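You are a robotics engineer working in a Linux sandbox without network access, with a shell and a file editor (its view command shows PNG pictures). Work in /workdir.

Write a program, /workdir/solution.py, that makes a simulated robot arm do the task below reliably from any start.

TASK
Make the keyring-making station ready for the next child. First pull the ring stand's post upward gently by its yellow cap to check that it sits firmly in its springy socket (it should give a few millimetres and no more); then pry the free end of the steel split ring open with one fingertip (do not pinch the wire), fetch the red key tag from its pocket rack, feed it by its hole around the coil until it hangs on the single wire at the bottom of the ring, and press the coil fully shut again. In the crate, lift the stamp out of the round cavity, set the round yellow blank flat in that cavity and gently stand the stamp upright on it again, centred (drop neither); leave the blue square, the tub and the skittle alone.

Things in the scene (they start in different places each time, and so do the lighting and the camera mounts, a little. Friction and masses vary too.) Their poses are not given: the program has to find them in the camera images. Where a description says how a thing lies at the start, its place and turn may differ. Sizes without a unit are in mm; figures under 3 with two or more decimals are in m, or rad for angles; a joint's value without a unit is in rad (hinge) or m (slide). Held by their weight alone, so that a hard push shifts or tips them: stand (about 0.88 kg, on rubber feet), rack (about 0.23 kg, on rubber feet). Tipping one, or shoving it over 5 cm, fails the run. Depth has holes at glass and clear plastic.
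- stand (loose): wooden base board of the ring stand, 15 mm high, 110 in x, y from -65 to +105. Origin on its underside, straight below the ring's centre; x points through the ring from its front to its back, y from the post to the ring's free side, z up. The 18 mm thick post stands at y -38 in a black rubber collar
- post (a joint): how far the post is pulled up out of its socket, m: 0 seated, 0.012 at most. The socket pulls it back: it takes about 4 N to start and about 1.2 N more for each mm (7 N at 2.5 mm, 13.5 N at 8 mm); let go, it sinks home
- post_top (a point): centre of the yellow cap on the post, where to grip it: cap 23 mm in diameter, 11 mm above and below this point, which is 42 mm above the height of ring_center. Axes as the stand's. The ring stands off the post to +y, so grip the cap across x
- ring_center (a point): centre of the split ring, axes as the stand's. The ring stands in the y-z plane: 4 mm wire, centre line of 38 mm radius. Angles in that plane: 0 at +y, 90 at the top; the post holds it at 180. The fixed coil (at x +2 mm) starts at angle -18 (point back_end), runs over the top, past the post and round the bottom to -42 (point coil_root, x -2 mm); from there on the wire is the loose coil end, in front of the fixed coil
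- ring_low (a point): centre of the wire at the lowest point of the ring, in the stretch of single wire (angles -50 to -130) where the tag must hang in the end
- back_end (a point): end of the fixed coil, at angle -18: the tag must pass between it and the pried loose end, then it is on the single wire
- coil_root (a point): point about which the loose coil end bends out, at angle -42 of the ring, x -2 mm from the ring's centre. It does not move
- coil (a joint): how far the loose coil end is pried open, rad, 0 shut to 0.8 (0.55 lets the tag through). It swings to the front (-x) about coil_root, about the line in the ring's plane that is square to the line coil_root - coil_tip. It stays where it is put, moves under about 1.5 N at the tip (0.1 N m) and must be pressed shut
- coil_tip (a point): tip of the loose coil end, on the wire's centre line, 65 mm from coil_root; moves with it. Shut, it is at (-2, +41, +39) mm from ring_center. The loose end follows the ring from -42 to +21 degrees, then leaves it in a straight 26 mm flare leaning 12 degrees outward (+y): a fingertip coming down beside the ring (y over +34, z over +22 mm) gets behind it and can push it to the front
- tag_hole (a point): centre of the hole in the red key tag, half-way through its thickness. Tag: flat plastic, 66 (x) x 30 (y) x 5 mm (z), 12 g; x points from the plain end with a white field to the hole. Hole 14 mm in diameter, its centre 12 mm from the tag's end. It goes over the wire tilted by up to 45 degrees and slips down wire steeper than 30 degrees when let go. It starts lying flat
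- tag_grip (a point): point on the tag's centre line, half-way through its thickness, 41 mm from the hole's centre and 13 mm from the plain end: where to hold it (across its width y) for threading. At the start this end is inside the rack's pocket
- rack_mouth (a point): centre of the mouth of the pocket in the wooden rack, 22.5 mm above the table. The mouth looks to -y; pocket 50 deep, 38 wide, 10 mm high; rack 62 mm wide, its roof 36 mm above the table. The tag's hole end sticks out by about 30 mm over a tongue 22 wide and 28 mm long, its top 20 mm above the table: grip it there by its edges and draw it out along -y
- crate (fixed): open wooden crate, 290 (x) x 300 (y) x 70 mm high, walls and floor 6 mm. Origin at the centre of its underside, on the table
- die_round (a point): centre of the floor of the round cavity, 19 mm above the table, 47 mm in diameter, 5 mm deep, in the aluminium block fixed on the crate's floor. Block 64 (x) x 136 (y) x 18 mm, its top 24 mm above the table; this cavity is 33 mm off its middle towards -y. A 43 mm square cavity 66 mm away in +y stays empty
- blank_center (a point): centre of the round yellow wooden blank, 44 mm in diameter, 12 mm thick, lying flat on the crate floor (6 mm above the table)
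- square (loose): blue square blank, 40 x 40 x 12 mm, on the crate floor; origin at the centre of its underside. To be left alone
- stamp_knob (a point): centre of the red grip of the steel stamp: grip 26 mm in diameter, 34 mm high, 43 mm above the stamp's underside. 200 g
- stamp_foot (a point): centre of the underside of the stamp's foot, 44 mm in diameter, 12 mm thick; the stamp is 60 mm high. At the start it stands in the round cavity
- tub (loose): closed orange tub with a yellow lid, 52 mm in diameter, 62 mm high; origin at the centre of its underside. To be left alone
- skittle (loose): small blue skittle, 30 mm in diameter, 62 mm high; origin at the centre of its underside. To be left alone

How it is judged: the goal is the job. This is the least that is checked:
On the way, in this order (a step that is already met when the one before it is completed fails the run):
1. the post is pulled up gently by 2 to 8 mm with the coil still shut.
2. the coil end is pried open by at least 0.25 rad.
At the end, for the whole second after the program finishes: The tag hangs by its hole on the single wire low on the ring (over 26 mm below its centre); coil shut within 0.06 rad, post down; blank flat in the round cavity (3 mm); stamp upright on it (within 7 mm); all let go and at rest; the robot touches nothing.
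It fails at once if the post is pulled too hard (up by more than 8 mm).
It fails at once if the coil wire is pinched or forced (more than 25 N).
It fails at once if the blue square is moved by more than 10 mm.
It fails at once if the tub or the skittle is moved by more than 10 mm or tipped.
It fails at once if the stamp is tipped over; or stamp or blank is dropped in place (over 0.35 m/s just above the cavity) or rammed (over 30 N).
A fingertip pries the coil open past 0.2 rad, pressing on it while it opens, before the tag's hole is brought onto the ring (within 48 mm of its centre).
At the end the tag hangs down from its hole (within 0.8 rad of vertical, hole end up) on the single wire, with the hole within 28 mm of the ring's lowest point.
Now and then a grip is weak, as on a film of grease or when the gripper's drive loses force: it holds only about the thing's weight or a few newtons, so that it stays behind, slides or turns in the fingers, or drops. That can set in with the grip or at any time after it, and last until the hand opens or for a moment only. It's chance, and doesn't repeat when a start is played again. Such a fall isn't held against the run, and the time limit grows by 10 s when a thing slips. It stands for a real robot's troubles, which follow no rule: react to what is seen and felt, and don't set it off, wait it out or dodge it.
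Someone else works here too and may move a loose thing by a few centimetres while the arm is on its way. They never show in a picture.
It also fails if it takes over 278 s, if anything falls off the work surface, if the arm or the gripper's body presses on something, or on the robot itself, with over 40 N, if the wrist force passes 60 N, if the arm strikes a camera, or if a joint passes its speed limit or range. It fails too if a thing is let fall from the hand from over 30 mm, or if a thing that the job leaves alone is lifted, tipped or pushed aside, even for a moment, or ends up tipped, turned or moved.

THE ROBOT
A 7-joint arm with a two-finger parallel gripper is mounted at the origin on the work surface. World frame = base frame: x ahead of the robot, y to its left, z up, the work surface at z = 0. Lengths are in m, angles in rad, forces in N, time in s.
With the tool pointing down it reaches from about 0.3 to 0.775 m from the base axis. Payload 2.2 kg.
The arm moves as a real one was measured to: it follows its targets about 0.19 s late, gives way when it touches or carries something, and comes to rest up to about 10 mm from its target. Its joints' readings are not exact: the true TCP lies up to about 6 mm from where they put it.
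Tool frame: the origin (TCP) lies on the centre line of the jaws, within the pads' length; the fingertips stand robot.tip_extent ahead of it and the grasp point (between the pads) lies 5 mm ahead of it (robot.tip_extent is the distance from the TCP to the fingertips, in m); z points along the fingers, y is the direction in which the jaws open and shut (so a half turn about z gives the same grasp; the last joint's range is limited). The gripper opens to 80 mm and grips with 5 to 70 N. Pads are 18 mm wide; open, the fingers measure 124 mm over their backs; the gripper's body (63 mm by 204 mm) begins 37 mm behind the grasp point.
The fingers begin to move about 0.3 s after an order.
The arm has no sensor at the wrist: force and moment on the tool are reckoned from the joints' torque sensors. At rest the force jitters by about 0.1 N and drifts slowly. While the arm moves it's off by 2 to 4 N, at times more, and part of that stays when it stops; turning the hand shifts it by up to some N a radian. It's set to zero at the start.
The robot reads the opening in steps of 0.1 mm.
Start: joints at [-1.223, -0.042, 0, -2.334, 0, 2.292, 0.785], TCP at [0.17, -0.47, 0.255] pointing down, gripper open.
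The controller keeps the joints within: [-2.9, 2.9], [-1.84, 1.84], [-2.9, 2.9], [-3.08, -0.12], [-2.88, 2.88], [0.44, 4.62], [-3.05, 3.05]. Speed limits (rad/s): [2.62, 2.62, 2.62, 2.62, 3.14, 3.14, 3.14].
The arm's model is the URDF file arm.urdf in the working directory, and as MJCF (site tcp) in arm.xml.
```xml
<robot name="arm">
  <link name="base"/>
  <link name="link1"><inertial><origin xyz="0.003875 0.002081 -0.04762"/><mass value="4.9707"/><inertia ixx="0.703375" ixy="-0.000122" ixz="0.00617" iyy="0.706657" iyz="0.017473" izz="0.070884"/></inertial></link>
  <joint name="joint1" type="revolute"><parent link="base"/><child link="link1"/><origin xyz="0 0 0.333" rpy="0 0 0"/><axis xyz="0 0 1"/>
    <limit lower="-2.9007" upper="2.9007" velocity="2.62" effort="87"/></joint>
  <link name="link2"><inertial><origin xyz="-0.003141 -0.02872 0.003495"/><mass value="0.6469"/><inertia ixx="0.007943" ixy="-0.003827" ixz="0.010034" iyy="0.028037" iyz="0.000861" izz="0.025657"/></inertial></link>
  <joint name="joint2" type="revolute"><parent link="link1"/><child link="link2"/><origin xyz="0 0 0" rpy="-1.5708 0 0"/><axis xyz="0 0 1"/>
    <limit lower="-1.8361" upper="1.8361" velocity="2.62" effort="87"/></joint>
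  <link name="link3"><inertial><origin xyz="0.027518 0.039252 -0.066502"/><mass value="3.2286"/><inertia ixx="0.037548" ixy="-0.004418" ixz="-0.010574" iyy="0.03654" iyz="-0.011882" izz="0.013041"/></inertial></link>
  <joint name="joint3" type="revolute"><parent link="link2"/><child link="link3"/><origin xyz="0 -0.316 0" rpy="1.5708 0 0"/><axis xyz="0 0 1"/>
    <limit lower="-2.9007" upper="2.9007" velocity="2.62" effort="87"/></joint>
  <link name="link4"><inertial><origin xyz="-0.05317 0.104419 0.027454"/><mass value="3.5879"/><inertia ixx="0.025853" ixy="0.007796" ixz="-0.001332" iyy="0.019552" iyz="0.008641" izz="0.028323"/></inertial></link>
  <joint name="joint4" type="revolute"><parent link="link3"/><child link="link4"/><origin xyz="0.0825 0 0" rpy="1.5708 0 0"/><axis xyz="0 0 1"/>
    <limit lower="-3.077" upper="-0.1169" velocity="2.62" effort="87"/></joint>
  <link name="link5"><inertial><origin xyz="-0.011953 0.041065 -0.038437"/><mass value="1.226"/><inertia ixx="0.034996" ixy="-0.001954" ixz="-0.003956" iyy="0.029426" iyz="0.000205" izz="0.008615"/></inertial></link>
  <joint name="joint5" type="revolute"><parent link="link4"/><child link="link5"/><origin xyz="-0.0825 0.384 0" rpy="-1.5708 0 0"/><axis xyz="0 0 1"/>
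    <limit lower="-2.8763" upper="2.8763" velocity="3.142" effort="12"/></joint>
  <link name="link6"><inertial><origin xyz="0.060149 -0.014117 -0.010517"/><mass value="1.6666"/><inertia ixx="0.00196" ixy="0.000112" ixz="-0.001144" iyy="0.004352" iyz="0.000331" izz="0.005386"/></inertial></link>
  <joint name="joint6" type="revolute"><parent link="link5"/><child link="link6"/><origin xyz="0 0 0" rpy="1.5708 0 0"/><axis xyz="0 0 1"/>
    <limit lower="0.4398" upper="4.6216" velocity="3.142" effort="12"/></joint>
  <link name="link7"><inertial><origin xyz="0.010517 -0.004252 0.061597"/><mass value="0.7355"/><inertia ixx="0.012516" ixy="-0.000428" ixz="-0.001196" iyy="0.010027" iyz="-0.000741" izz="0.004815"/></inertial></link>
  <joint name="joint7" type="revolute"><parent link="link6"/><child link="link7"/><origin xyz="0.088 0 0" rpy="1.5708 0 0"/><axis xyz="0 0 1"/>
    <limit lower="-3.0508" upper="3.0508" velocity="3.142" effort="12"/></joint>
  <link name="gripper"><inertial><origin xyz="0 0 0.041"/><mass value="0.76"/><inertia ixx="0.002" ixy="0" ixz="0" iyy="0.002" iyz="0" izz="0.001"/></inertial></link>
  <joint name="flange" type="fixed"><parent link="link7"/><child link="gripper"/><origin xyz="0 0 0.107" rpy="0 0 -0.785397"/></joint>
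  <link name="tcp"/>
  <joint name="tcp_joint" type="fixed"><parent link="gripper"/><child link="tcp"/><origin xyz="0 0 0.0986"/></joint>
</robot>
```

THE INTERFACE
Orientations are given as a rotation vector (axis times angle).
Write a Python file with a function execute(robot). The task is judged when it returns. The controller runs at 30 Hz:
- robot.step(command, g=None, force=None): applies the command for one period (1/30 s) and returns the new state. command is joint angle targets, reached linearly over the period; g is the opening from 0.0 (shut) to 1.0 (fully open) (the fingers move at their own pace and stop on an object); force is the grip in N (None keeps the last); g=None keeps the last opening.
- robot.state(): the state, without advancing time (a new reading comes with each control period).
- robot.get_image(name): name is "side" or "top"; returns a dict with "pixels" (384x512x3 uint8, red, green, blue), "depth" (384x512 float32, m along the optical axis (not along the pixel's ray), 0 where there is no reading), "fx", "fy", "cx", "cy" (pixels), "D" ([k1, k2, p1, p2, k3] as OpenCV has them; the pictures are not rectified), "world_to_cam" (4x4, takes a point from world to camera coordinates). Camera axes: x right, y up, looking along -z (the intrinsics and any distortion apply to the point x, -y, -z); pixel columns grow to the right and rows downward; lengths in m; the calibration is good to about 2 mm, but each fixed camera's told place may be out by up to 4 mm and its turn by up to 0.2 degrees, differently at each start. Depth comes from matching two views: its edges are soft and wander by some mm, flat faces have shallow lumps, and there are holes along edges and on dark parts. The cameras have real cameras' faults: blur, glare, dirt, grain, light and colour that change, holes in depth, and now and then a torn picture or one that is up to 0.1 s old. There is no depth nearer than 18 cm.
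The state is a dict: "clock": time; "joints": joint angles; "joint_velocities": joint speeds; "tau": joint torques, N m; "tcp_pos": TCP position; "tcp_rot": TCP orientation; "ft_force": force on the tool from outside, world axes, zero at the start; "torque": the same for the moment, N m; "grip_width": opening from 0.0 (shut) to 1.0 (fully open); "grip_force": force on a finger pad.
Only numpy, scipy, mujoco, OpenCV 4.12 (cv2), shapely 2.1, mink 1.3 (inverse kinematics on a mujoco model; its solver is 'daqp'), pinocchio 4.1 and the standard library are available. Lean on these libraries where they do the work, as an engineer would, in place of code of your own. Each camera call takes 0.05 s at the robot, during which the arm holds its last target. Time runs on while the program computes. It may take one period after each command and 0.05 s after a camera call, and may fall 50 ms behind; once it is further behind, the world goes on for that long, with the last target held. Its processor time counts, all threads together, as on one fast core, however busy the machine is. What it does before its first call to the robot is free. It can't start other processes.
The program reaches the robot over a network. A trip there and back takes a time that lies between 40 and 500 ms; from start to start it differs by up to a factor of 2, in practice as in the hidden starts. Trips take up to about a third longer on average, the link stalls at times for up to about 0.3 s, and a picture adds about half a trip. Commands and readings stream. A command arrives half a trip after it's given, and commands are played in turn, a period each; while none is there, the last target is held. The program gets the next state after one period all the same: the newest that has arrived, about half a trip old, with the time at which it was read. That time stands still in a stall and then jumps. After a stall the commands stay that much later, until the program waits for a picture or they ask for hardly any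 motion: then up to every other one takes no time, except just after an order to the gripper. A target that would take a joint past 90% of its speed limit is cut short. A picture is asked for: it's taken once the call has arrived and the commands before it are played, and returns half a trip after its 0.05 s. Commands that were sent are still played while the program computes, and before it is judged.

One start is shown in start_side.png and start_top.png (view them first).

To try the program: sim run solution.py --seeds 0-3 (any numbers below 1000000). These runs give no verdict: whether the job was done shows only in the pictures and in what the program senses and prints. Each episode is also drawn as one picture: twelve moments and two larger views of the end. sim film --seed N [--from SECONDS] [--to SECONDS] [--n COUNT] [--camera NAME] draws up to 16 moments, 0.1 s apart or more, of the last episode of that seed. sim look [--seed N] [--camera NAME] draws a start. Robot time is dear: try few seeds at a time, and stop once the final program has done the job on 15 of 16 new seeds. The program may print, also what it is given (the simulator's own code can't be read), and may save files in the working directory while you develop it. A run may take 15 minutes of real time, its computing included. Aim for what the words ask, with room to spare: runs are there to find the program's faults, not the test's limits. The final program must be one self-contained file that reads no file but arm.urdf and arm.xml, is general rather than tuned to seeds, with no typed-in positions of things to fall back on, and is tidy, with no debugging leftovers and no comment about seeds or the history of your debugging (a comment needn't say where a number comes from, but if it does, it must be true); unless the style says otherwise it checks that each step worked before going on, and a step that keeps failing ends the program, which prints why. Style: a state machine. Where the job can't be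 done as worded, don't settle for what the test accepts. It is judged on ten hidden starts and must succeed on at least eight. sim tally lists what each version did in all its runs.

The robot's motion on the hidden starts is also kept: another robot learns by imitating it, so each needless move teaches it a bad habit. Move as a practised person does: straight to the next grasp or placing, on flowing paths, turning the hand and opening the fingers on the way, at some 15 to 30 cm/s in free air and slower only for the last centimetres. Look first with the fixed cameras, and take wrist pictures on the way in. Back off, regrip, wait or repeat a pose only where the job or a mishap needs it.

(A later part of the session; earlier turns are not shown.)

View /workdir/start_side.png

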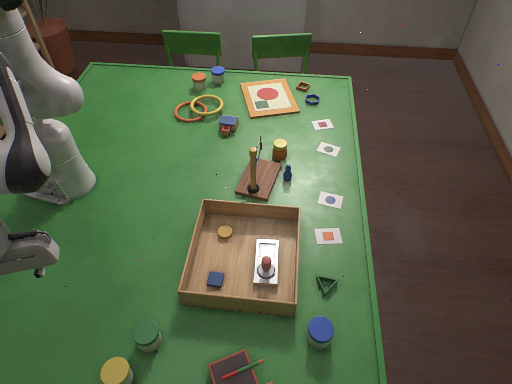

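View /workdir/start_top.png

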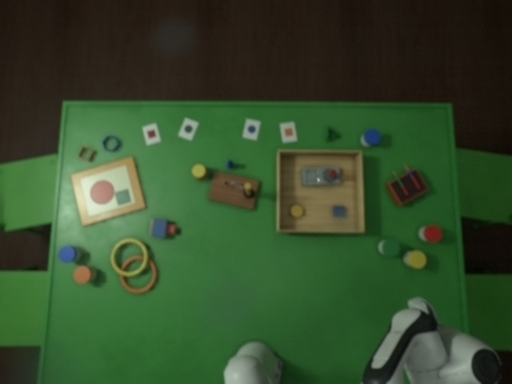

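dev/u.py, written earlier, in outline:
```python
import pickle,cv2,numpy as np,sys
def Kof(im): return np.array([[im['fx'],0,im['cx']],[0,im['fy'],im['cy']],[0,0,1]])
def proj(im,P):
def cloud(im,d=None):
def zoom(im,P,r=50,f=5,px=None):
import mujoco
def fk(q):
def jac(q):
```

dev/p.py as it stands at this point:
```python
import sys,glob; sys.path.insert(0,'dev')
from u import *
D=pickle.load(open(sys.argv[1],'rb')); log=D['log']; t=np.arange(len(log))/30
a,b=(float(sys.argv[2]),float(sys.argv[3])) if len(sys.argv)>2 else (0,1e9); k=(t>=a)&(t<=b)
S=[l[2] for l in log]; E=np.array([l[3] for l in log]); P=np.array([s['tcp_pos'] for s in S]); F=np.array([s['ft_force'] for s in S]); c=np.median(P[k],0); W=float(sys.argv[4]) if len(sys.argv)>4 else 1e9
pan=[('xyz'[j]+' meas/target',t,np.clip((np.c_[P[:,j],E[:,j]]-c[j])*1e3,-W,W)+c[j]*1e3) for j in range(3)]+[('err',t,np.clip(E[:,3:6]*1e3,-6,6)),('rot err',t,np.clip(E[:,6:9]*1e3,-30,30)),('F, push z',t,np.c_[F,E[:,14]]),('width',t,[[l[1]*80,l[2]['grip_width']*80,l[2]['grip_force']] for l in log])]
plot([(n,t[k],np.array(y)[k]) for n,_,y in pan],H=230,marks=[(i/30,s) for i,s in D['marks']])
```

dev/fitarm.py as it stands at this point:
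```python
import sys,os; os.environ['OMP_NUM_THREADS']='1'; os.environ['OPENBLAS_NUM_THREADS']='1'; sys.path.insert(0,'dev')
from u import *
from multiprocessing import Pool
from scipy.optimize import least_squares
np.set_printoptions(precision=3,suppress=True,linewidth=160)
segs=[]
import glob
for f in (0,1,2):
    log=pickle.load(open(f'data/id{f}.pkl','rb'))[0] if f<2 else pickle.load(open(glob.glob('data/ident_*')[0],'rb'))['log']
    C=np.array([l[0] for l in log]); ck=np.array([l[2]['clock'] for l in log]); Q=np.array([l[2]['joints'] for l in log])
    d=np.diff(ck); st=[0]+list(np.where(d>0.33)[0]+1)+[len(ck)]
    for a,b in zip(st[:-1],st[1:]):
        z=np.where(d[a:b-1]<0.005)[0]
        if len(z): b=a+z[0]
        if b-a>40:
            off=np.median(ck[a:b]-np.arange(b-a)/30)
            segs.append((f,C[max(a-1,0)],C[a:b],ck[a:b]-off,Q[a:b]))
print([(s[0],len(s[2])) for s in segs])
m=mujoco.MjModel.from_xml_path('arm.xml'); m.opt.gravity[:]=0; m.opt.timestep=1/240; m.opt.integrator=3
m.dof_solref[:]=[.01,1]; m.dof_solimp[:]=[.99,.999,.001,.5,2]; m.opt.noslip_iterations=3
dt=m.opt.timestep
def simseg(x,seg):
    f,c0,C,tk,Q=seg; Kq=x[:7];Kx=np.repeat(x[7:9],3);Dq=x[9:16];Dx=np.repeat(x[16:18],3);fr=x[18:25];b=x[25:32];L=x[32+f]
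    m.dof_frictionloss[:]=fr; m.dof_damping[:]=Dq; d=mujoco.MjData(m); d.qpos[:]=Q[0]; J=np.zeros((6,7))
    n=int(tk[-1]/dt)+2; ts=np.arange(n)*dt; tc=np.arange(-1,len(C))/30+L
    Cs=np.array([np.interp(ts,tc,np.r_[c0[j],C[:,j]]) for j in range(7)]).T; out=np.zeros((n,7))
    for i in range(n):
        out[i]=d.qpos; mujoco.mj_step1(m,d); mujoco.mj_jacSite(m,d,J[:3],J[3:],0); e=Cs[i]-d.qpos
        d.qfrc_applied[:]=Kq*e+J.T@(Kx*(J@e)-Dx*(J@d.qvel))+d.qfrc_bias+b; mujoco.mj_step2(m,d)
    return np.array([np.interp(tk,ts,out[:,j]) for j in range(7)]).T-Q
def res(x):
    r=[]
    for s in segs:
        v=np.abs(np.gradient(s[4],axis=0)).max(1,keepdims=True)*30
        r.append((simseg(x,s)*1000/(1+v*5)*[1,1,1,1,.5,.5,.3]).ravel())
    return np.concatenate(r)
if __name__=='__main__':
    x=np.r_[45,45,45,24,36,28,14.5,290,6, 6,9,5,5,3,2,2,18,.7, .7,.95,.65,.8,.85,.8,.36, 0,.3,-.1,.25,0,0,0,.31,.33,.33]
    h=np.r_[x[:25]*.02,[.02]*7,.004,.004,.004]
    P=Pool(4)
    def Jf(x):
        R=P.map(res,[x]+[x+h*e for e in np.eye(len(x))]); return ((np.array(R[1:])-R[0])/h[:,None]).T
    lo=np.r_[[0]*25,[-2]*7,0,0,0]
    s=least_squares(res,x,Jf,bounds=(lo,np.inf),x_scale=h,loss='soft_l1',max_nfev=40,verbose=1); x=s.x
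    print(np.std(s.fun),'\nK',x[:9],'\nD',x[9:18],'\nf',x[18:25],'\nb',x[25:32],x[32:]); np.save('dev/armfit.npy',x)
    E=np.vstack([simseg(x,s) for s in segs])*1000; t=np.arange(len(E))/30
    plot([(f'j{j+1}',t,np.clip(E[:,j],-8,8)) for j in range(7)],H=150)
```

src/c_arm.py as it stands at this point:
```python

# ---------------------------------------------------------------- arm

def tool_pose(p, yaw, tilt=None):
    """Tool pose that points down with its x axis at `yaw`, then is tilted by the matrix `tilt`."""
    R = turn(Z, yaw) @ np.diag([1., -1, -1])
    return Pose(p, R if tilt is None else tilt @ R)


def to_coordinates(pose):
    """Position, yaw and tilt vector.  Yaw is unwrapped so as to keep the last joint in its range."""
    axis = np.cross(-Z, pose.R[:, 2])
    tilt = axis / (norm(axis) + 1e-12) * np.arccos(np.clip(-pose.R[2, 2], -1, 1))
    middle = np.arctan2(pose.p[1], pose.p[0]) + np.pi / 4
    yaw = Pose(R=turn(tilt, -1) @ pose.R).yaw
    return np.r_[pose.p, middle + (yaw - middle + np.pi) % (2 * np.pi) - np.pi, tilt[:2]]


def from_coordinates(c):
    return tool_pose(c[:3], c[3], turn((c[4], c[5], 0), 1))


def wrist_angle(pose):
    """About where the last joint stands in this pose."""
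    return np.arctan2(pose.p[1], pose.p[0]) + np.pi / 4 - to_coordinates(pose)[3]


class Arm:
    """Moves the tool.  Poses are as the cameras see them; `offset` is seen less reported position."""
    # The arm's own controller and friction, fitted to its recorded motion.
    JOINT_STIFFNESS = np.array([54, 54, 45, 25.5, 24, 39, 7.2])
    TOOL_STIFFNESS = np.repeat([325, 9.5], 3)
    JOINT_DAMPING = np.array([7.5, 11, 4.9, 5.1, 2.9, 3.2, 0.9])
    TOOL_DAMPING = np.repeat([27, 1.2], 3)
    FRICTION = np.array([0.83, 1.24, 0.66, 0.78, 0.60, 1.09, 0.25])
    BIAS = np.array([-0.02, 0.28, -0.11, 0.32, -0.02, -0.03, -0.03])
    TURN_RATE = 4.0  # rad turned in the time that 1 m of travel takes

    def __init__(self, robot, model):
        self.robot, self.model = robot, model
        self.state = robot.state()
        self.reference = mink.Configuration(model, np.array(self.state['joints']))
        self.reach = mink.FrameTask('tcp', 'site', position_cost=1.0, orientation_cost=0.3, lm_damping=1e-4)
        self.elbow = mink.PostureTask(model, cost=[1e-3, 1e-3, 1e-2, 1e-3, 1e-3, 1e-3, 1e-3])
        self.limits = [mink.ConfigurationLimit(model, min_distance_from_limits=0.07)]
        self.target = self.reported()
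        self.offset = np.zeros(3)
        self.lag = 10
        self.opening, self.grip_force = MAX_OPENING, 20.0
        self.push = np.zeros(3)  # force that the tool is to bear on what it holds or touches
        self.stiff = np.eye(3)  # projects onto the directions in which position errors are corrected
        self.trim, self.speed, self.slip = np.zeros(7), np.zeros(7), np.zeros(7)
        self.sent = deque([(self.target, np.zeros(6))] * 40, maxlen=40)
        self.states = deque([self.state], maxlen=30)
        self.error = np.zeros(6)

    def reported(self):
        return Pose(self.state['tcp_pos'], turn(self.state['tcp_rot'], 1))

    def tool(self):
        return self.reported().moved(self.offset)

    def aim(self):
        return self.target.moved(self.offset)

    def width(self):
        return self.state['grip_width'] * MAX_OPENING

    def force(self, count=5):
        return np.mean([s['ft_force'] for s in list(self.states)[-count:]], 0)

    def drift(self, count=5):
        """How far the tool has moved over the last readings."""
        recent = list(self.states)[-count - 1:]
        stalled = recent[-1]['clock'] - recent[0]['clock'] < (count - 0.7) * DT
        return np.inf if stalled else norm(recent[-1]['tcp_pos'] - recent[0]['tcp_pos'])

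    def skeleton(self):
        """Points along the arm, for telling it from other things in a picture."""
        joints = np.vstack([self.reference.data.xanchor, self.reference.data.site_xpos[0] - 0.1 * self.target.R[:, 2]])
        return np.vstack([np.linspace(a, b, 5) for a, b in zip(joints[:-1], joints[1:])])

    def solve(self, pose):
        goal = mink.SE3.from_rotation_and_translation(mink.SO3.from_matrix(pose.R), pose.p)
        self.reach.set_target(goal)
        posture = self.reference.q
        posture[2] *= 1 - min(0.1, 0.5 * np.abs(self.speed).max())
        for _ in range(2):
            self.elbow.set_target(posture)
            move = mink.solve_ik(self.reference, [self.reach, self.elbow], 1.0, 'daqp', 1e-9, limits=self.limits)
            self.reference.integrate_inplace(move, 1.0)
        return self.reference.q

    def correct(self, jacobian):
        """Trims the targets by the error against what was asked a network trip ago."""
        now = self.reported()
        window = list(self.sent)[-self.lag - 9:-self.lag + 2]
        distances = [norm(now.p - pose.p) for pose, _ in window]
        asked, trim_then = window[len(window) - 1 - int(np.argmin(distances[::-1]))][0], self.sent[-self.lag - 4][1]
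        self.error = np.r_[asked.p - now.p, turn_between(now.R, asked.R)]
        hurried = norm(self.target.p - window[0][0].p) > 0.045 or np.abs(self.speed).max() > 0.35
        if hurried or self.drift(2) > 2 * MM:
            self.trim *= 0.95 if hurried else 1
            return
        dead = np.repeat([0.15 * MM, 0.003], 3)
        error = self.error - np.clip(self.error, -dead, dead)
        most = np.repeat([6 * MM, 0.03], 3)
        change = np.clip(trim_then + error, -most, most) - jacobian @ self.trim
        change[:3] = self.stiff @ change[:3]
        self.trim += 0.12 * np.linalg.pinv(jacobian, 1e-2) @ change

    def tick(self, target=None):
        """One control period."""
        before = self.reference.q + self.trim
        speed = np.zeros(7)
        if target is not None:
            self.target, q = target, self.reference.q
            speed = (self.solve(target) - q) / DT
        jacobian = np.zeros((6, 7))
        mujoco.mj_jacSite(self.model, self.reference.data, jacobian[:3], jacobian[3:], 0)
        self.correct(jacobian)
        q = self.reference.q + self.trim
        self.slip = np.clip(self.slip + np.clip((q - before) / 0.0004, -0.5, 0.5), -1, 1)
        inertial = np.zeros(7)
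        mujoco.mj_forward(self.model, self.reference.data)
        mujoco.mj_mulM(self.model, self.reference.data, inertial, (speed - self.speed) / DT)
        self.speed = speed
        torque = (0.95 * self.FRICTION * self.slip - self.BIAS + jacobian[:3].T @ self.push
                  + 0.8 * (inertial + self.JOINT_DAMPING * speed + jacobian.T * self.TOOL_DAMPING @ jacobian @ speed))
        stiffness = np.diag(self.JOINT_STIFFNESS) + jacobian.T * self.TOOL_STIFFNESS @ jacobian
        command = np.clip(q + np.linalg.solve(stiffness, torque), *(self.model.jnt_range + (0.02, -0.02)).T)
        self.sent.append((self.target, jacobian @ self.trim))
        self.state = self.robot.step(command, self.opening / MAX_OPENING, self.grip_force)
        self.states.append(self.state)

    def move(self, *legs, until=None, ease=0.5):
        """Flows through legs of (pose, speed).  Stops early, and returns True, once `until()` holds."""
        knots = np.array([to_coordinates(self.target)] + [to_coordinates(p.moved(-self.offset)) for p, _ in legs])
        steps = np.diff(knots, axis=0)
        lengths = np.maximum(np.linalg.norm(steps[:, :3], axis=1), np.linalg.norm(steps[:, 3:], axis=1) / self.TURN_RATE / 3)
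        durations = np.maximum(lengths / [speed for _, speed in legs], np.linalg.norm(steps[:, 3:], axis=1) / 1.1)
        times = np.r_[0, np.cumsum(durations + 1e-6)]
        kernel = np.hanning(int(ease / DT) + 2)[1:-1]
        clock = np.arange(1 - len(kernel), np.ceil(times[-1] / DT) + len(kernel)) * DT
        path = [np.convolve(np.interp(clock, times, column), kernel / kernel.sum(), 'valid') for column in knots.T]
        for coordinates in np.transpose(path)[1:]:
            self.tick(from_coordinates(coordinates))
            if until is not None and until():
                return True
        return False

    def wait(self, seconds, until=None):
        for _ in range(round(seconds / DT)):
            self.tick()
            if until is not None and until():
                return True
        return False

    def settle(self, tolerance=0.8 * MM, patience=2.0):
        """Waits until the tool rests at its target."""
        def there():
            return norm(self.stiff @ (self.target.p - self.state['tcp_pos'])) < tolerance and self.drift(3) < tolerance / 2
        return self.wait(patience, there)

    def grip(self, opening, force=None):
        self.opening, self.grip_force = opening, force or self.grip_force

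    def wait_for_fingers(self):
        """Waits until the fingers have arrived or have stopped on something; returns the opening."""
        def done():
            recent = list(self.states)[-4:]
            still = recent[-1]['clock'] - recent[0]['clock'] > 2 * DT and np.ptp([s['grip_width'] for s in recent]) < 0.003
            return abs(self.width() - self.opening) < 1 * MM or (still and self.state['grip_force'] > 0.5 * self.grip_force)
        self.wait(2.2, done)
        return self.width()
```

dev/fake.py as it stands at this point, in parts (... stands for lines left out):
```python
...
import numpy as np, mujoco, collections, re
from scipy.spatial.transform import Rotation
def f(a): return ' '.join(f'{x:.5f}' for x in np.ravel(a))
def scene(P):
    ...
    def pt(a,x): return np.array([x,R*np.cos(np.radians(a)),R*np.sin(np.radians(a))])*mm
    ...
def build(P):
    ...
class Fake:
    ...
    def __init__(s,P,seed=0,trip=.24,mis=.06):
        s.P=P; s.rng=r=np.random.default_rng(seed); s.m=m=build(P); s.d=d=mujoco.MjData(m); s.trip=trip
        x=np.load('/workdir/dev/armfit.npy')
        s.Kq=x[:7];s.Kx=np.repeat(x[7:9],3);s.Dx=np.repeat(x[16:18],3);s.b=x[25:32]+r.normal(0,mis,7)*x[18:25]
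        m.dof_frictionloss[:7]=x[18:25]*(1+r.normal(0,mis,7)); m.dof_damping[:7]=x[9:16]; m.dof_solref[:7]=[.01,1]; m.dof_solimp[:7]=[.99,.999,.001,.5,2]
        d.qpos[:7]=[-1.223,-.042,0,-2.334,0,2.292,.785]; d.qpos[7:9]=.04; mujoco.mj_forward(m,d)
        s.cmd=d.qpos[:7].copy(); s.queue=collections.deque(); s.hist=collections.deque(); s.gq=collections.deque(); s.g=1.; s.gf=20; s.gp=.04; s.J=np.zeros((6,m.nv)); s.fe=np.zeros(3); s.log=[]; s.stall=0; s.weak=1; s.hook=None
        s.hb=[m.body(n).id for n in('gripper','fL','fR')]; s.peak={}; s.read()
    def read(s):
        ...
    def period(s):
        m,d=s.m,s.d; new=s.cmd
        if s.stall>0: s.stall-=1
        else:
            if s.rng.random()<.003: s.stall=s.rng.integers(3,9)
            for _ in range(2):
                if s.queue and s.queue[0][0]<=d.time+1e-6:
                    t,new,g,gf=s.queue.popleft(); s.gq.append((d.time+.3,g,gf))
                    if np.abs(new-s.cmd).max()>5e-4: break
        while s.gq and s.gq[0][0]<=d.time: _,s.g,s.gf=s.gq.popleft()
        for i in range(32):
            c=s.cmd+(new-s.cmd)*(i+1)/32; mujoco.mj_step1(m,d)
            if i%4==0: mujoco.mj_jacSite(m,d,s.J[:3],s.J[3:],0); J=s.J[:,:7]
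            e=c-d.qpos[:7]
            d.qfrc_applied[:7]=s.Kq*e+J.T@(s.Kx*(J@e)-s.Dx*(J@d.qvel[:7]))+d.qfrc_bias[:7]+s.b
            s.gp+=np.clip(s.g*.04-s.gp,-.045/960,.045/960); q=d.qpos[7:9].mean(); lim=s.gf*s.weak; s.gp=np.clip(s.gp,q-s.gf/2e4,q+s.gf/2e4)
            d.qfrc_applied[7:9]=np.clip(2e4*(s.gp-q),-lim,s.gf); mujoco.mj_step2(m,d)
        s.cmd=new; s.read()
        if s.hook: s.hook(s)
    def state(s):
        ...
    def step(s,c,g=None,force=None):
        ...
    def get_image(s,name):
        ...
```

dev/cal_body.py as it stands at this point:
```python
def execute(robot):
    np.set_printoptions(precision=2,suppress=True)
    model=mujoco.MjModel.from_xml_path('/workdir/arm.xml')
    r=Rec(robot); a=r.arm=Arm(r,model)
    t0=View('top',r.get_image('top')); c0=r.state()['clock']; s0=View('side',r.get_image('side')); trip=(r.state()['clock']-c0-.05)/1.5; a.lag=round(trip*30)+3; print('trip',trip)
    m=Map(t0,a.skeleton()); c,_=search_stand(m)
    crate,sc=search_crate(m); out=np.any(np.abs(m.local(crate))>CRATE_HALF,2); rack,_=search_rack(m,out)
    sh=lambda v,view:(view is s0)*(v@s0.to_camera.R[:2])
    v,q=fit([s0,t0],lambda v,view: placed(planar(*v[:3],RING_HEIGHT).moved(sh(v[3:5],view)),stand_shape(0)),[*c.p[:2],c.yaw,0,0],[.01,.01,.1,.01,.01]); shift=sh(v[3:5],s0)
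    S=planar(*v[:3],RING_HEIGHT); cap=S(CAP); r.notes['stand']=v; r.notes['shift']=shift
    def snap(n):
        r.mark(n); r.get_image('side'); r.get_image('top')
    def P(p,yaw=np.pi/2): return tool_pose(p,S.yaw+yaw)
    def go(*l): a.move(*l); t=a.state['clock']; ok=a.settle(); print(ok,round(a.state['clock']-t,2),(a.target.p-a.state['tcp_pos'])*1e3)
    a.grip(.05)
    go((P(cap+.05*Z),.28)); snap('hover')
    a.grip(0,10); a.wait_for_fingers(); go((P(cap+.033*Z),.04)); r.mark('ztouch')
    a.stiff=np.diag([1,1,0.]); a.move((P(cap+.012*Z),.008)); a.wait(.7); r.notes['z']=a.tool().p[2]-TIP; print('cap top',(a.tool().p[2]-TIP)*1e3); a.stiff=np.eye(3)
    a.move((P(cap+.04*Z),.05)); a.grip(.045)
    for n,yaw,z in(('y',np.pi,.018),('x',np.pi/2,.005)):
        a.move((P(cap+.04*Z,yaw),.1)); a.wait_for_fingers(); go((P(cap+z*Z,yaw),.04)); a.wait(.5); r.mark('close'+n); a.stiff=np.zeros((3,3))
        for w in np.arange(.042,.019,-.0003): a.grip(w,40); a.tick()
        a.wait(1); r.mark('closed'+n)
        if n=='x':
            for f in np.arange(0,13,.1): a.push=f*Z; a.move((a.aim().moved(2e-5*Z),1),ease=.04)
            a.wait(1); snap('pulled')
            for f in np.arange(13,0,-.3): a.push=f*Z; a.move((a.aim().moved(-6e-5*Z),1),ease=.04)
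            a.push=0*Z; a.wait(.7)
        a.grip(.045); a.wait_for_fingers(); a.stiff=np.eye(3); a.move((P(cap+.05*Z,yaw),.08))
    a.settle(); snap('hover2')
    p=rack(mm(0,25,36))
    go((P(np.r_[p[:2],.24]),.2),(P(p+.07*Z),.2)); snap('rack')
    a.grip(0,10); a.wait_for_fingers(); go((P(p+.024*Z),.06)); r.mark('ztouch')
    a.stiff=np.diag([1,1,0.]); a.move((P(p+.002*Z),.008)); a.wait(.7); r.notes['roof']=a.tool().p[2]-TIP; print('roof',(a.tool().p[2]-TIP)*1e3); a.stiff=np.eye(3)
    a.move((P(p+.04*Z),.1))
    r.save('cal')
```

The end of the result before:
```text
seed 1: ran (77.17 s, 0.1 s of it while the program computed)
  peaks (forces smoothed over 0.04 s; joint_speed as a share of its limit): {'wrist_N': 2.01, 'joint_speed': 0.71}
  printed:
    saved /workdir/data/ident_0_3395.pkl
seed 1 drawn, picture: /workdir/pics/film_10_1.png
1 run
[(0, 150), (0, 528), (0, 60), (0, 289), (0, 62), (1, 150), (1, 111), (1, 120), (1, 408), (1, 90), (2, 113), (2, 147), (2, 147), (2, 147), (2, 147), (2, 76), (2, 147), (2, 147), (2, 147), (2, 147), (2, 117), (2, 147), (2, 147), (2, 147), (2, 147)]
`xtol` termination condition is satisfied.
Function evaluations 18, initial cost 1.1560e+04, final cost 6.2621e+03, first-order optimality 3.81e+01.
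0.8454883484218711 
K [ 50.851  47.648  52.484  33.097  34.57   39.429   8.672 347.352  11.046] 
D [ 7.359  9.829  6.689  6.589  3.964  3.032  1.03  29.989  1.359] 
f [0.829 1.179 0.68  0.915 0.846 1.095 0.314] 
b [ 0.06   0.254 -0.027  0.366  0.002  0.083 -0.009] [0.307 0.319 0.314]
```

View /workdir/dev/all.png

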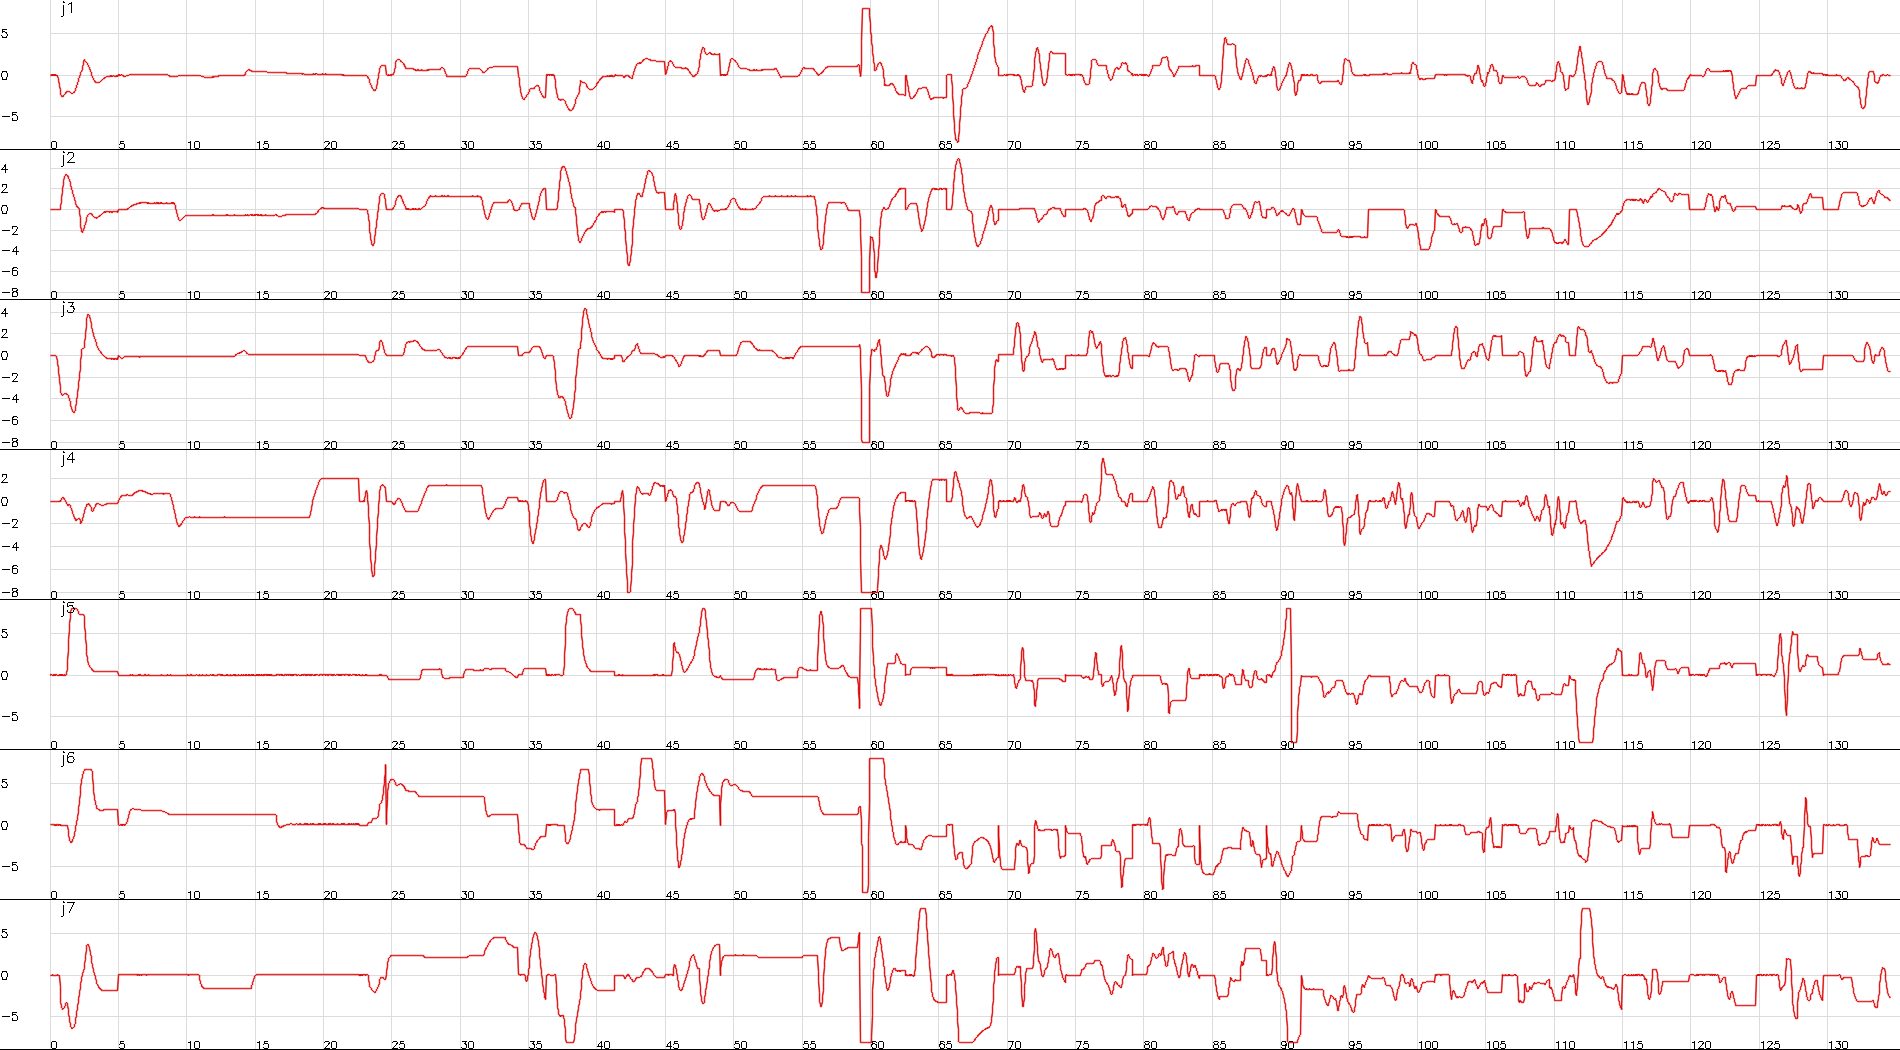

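```bash
cd /workdir; python - <<'E'
s=open('dev/fitarm.py').read()
s=s.replace("L=x[32+f]","L=x[32+f]; off=x[35]; ms=x[36]; mc=x[37:40]; ld=x[40]")
s=s.replace("mujoco.mj_jacSite(m,d,J[:3],J[3:],0); e=","R=d.site_xmat[0].reshape(3,3); mujoco.mj_jac(m,d,J[:3],J[3:],d.site_xpos[0]+off*R[:,2],8); w=R@mc; e=")
s=s.replace("+d.qfrc_bias+b;","+d.qfrc_bias+b-ms*J[2]-w[1]*J[3]+w[0]*J[4];")
s=s.replace("m.dof_frictionloss[:]=fr;","import u; u._d.qpos[:]=Q[len(Q)//2]; mujoco.mj_forward(u._m,u._d); m.dof_frictionloss[:]=fr+ld*np.abs(u._d.qfrc_bias);")
a=s.index("    x=np.r_[45"); b=s.index("    P=Pool")
s=s[:a]+"    x=np.r_[40,30,50,25,35,25,10,400,15, 4,6,5,5,3,2,1,37,2, .7,.95,.65,.8,.85,.8,.36, 0,.3,-.1,.25,0,0,0,.31,.32,.315,-.0986,0,0,0,0,0.001]\n    h=np.r_[x[:25]*.02,[.02]*7,.004,.004,.004,.003,.05,.01,.01,.01,.001]\n"+s[b:]
s=s.replace("[-2]*7,0,0,0]","[-2]*7,0,0,0,-.3,-5,-1,-1,-1,-.01]")
open('dev/fitarm.py','w').write(s)
E
python dev/fitarm.py
```

View /workdir/dev/all.png

```text
[(0, 150), (0, 528), (0, 60), (0, 289), (0, 62), (1, 150), (1, 111), (1, 120), (1, 408), (1, 90), (2, 113), (2, 147), (2, 147), (2, 147), (2, 147), (2, 76), (2, 147), (2, 147), (2, 147), (2, 147), (2, 117), (2, 147), (2, 147), (2, 147), (2, 147)]
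`xtol` termination condition is satisfied.
Function evaluations 19, initial cost 9.1384e+03, final cost 2.0536e+03, first-order optimality 1.35e+02.
0.5299824413911953 
K [ 41.893  33.596  53.111  25.919  36.858  28.392   9.887 414.744  15.301] 
D [ 6.177  8.253  6.614  5.793  4.218  2.119  1.256 36.648  1.951] 
f [0.758 0.751 0.642 0.601 0.902 0.847 0.35 ] 
b [-0.034  0.907 -0.113 -0.204 -0.004 -0.027 -0.011] [ 0.306  0.318  0.315 -0.095 -1.357 -0.058 -0.128 -0.108  0.011]
```

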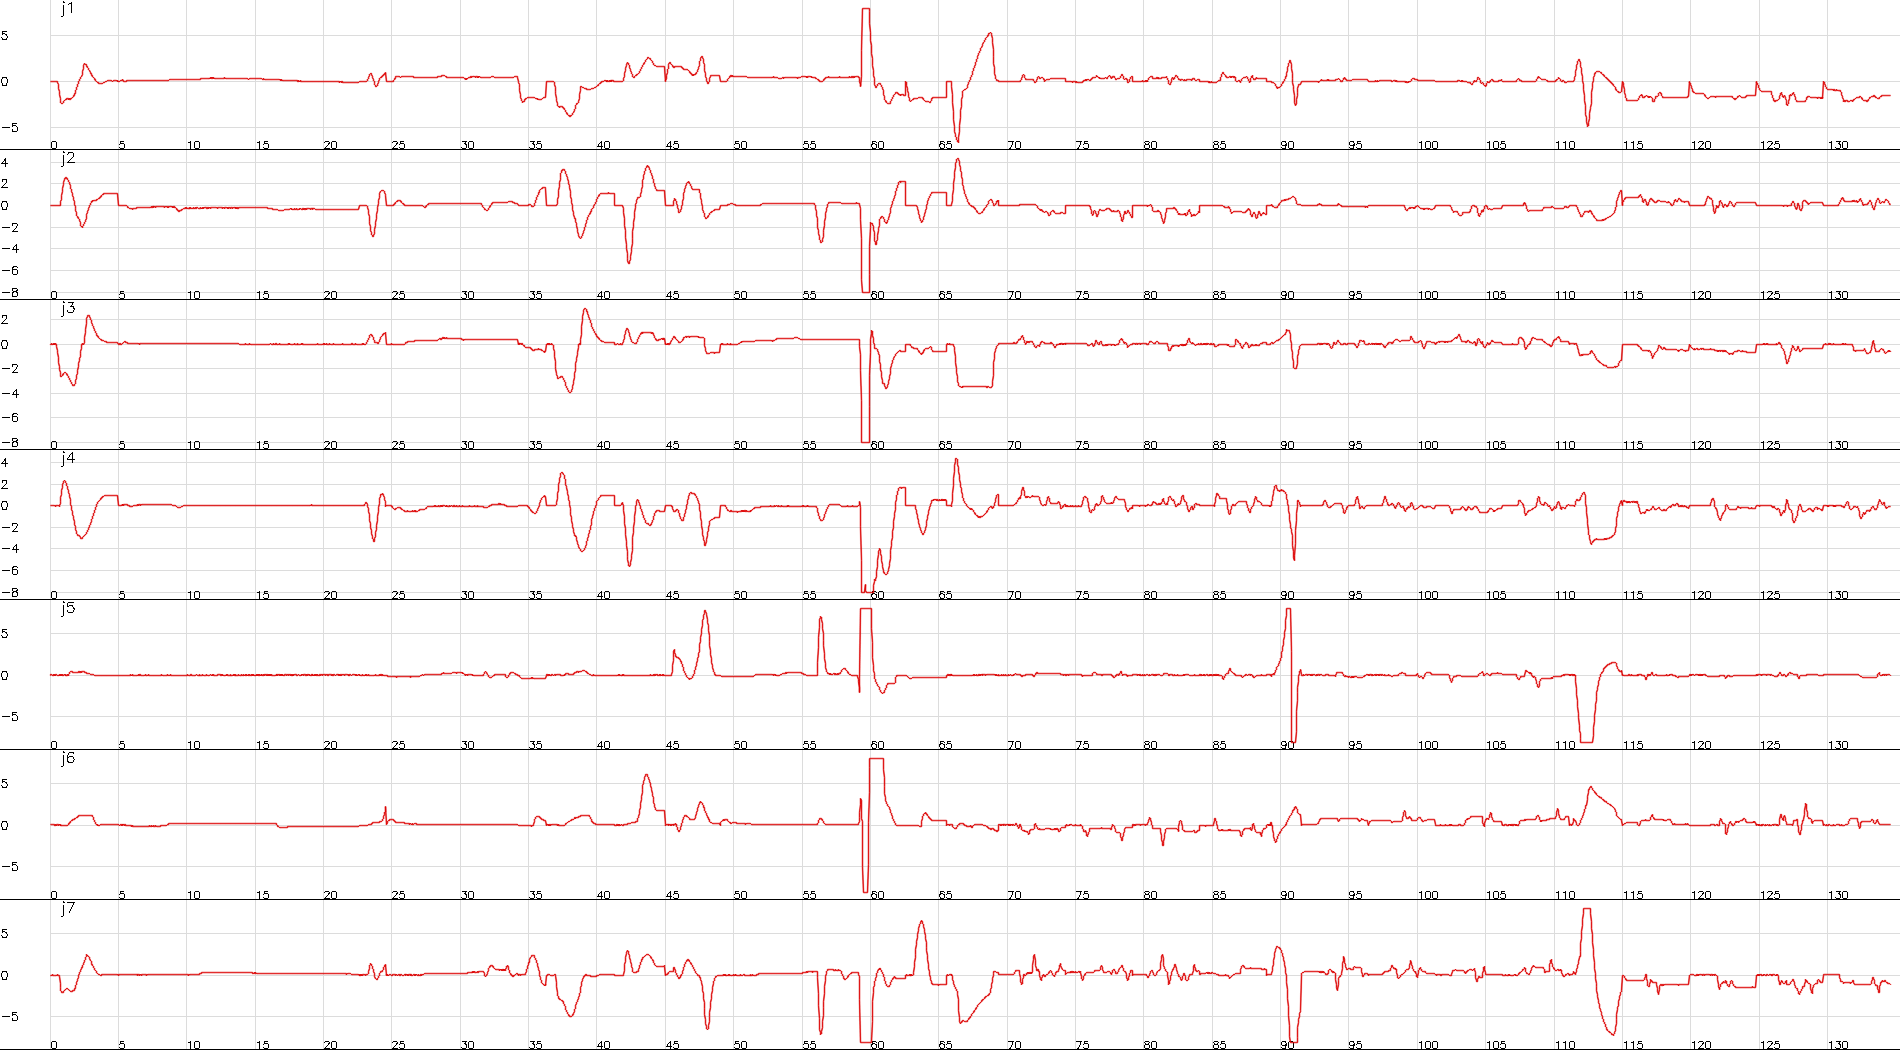

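```bash
cd /workdir; sed -i 's/off=x\[35\]; ms=x\[36\]; mc=x\[37:40\]/off=-.0986; ms=0; mc=np.zeros(3)/' dev/fitarm.py; python dev/fitarm.py | tail -5
python - <<'E'
import numpy as np
x=np.load('dev/armfit.npy'); r=lambda a,n=1:str([round(float(v),n) for v in a])
s=open('src/c_arm.py').read()
a=s.index("    JOINT_STIFFNESS ="); b=s.index("    TURN_RATE")
s=s[:a]+f"""    JOINT_STIFFNESS = np.array({r(x[:7])})
    FLANGE_STIFFNESS = np.repeat({r(x[7:9])}, 3)
    JOINT_DAMPING = np.array({r(x[9:16])})
    FLANGE_DAMPING = np.repeat({r(x[16:18])}, 3)
    FRICTION = np.array({r(x[18:25],2)})
    FRICTION_PER_LOAD = {x[40]:.3f}
    BIAS = np.array({r(x[25:32],2)})
"""+s[b:]
a=s.index("        jacobian = np.zeros((6, 7))"); b=s.index("        command = np.clip")
s=s[:a]+"""        data, jacobian, flange, inertial = self.reference.data, np.zeros((6, 7)), np.zeros((6, 7)), np.zeros(7)
        mujoco.mj_forward(self.model, data)
        mujoco.mj_jacSite(self.model, data, jacobian[:3], jacobian[3:], 0)
        mujoco.mj_jacBody(self.model, data, flange[:3], flange[3:], self.model.site_bodyid[0])
        mujoco.mj_mulM(self.model, data, inertial, (speed - self.speed) / DT)
        self.speed = speed
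        self.correct(jacobian)
        q = self.reference.q + self.trim
        self.slip = np.clip(self.slip + np.clip((q - before) / 0.0004, -0.5, 0.5), -1, 1)
        friction = (self.FRICTION + self.FRICTION_PER_LOAD * np.abs(data.qfrc_bias)) * self.slip
        damping = np.diag(self.JOINT_DAMPING) + flange.T * self.FLANGE_DAMPING @ flange
        stiffness = np.diag(self.JOINT_STIFFNESS) + flange.T * self.FLANGE_STIFFNESS @ flange
        torque = 0.93 * friction - self.BIAS + 0.8 * (inertial + damping @ speed) + jacobian[:3].T @ self.push
"""+s[b:]
s=s.replace("""            still = recent[-1]['clock'] - recent[0]['clock'] > 2 * DT and np.ptp([s['grip_width'] for s in recent]) < 0.003
            return abs(self.width() - self.opening) < 1 * MM or (still and self.state['grip_force'] > 0.5 * self.grip_force)
""","""            still = self.drift(3) < np.inf and np.ptp([s['grip_width'] for s in recent]) < 0.003
            holding = still and self.width() > self.opening and self.state['grip_force'] > 0.8 * self.grip_force
            return holding or abs(self.width() - self.opening) < 1 * MM
""")
open('src/c_arm.py','w').write(s)
s=open('dev/fake.py').read()
s=s.replace("mujoco.mj_jacSite(m,d,s.J[:3],s.J[3:],0)","mujoco.mj_jacBody(m,d,s.J[:3],s.J[3:],8)").replace("x[18:25]*(1+r","(x[18:25]+x[40]*np.array([0,30,1,20,1,2,0]))*(1+r").replace("mis=.06","mis=.04")
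open('dev/fake.py','w').write(s)
s=open('dev/cal_body.py').read()
s=s.replace("for f in np.arange(0,13,.1)","for f in np.arange(0,11,.1)").replace("for f in np.arange(13,0,-.3)","for f in np.arange(11,0,-.3)").replace("a.move((P(cap+.012*Z),.008)); a.wait(.7)","a.move((P(cap+.012*Z),.008),until=lambda:a.state['grip_force']>1); a.wait(.3)").replace("a.move((P(p+.002*Z),.008)); a.wait(.7)","a.move((P(p+.002*Z),.008),until=lambda:a.state['grip_force']>1); a.wait(.3)")
s=s.replace("    a.settle(); snap('hover2')\n","").replace("(('y',np.pi,.018),('x',np.pi/2,.005))","(('x',np.pi/2,.005),('y',np.pi,.018))").replace("if n=='x':","if 0:")
open('dev/cal_body.py','w').write(s)
E
cat src/a_head.py src/b_vision.py src/c_arm.py dev/rec.py dev/cal_body.py > dev/cal.py; sim run dev/cal.py --seeds 1-3; python dev/p.py data/cal_*_3395.pkl 2 45 30
```

View /workdir/dev/all.png

```text
0.6949799571323878 
K [ 41.889  36.998  57.636  26.854  39.668  31.045   9.    429.24   14.265] 
D [ 6.232  8.964  7.155  5.893  4.496  2.43   1.053 37.019  1.774] 
f [0.79  0.862 0.677 0.687 0.959 0.918 0.351] 
b [-0.012  0.278 -0.104  0.293 -0.     0.035 -0.013] [   0.308    0.319    0.316   30.57  8037.779   -0.813  217.718  298.834    0.009]
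seed 1: ran (39.92 s, 0.48 s of it while the program computed)
  peaks (forces smoothed over 0.04 s; joint_speed as a share of its limit): {'wrist_N': 4.5, 'joint_speed': 0.44}
  printed:
    trip 0.23886666666666664
    True 0.54 [-0.51 -0.53 -0.31]
    True 0.29 [ 0.21  0.29 -0.4 ]
    cap top 190.38103815270418
    True 0.3 [ 0.29  0.18 -0.37]
    True 0.3 [ 0.08  0.23 -0.22]
    True 1.17 [-0.6   0.38 -0.25]
    True 0.3 [ 0.25  0.33 -0.43]
    roof 38.97006315920964
    saved /workdir/data/cal_2_1020.pkl
seed 2: ran (39.31 s, 0.5 s of it while the program computed)
  peaks (forces smoothed over 0.04 s; joint_speed as a share of its limit): {'wrist_N': 4.43, 'joint_speed': 0.44}
  printed:
    trip 0.18333333333333332
    True 0.5 [-0.6  -0.31 -0.4 ]
    True 0.23 [ 0.19  0.03 -0.38]
    cap top 190.4346401061339
    True 0.24 [ 0.29 -0.02 -0.31]
    True 0.37 [ 0.13 -0.05 -0.22]
    True 1.03 [-0.34  0.27 -0.45]
    True 1.13 [ 0.2   0.24 -0.72]
    roof 39.24436043133508
    saved /workdir/data/cal_1_3822.pkl
seed 3: ran (41.64 s, 0.5 s of it while the program computed)
  peaks (forces smoothed over 0.04 s; joint_speed as a share of its limit): {'wrist_N': 3.93, 'joint_speed': 0.45}
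  printed:
    trip 0.24440000000000003
    True 1.42 [-0.49  0.54 -0.11]
    True 0.33 [ 0.27  0.33 -0.46]
    cap top 190.10572084150795
    True 0.3 [ 0.33  0.13 -0.43]
    True 0.3 [ 0.12  0.11 -0.16]
    True 1.09 [-0.52 -0.1  -0.52]
    True 1.26 [ 0.21  0.33 -0.69]
    roof 39.133041253672545
    saved /workdir/data/cal_3_1629.pkl
seed 1 drawn, picture: /workdir/pics/film_13_1.png
seed 2 drawn, picture: /workdir/pics/film_13_2.png
seed 3 drawn, picture: /workdir/pics/film_13_3.png
3 run
Traceback (most recent call last):
  File "/workdir/dev/p.py", line 3, in <module>
    D=pickle.load(open(sys.argv[1],'rb')); log=D['log']; t=np.arange(len(log))/30
                  ~~~~^^^^^^^^^^^^^^^^^^
FileNotFoundError: [Errno 2] No such file or directory: 'data/cal_*_3395.pkl'
```

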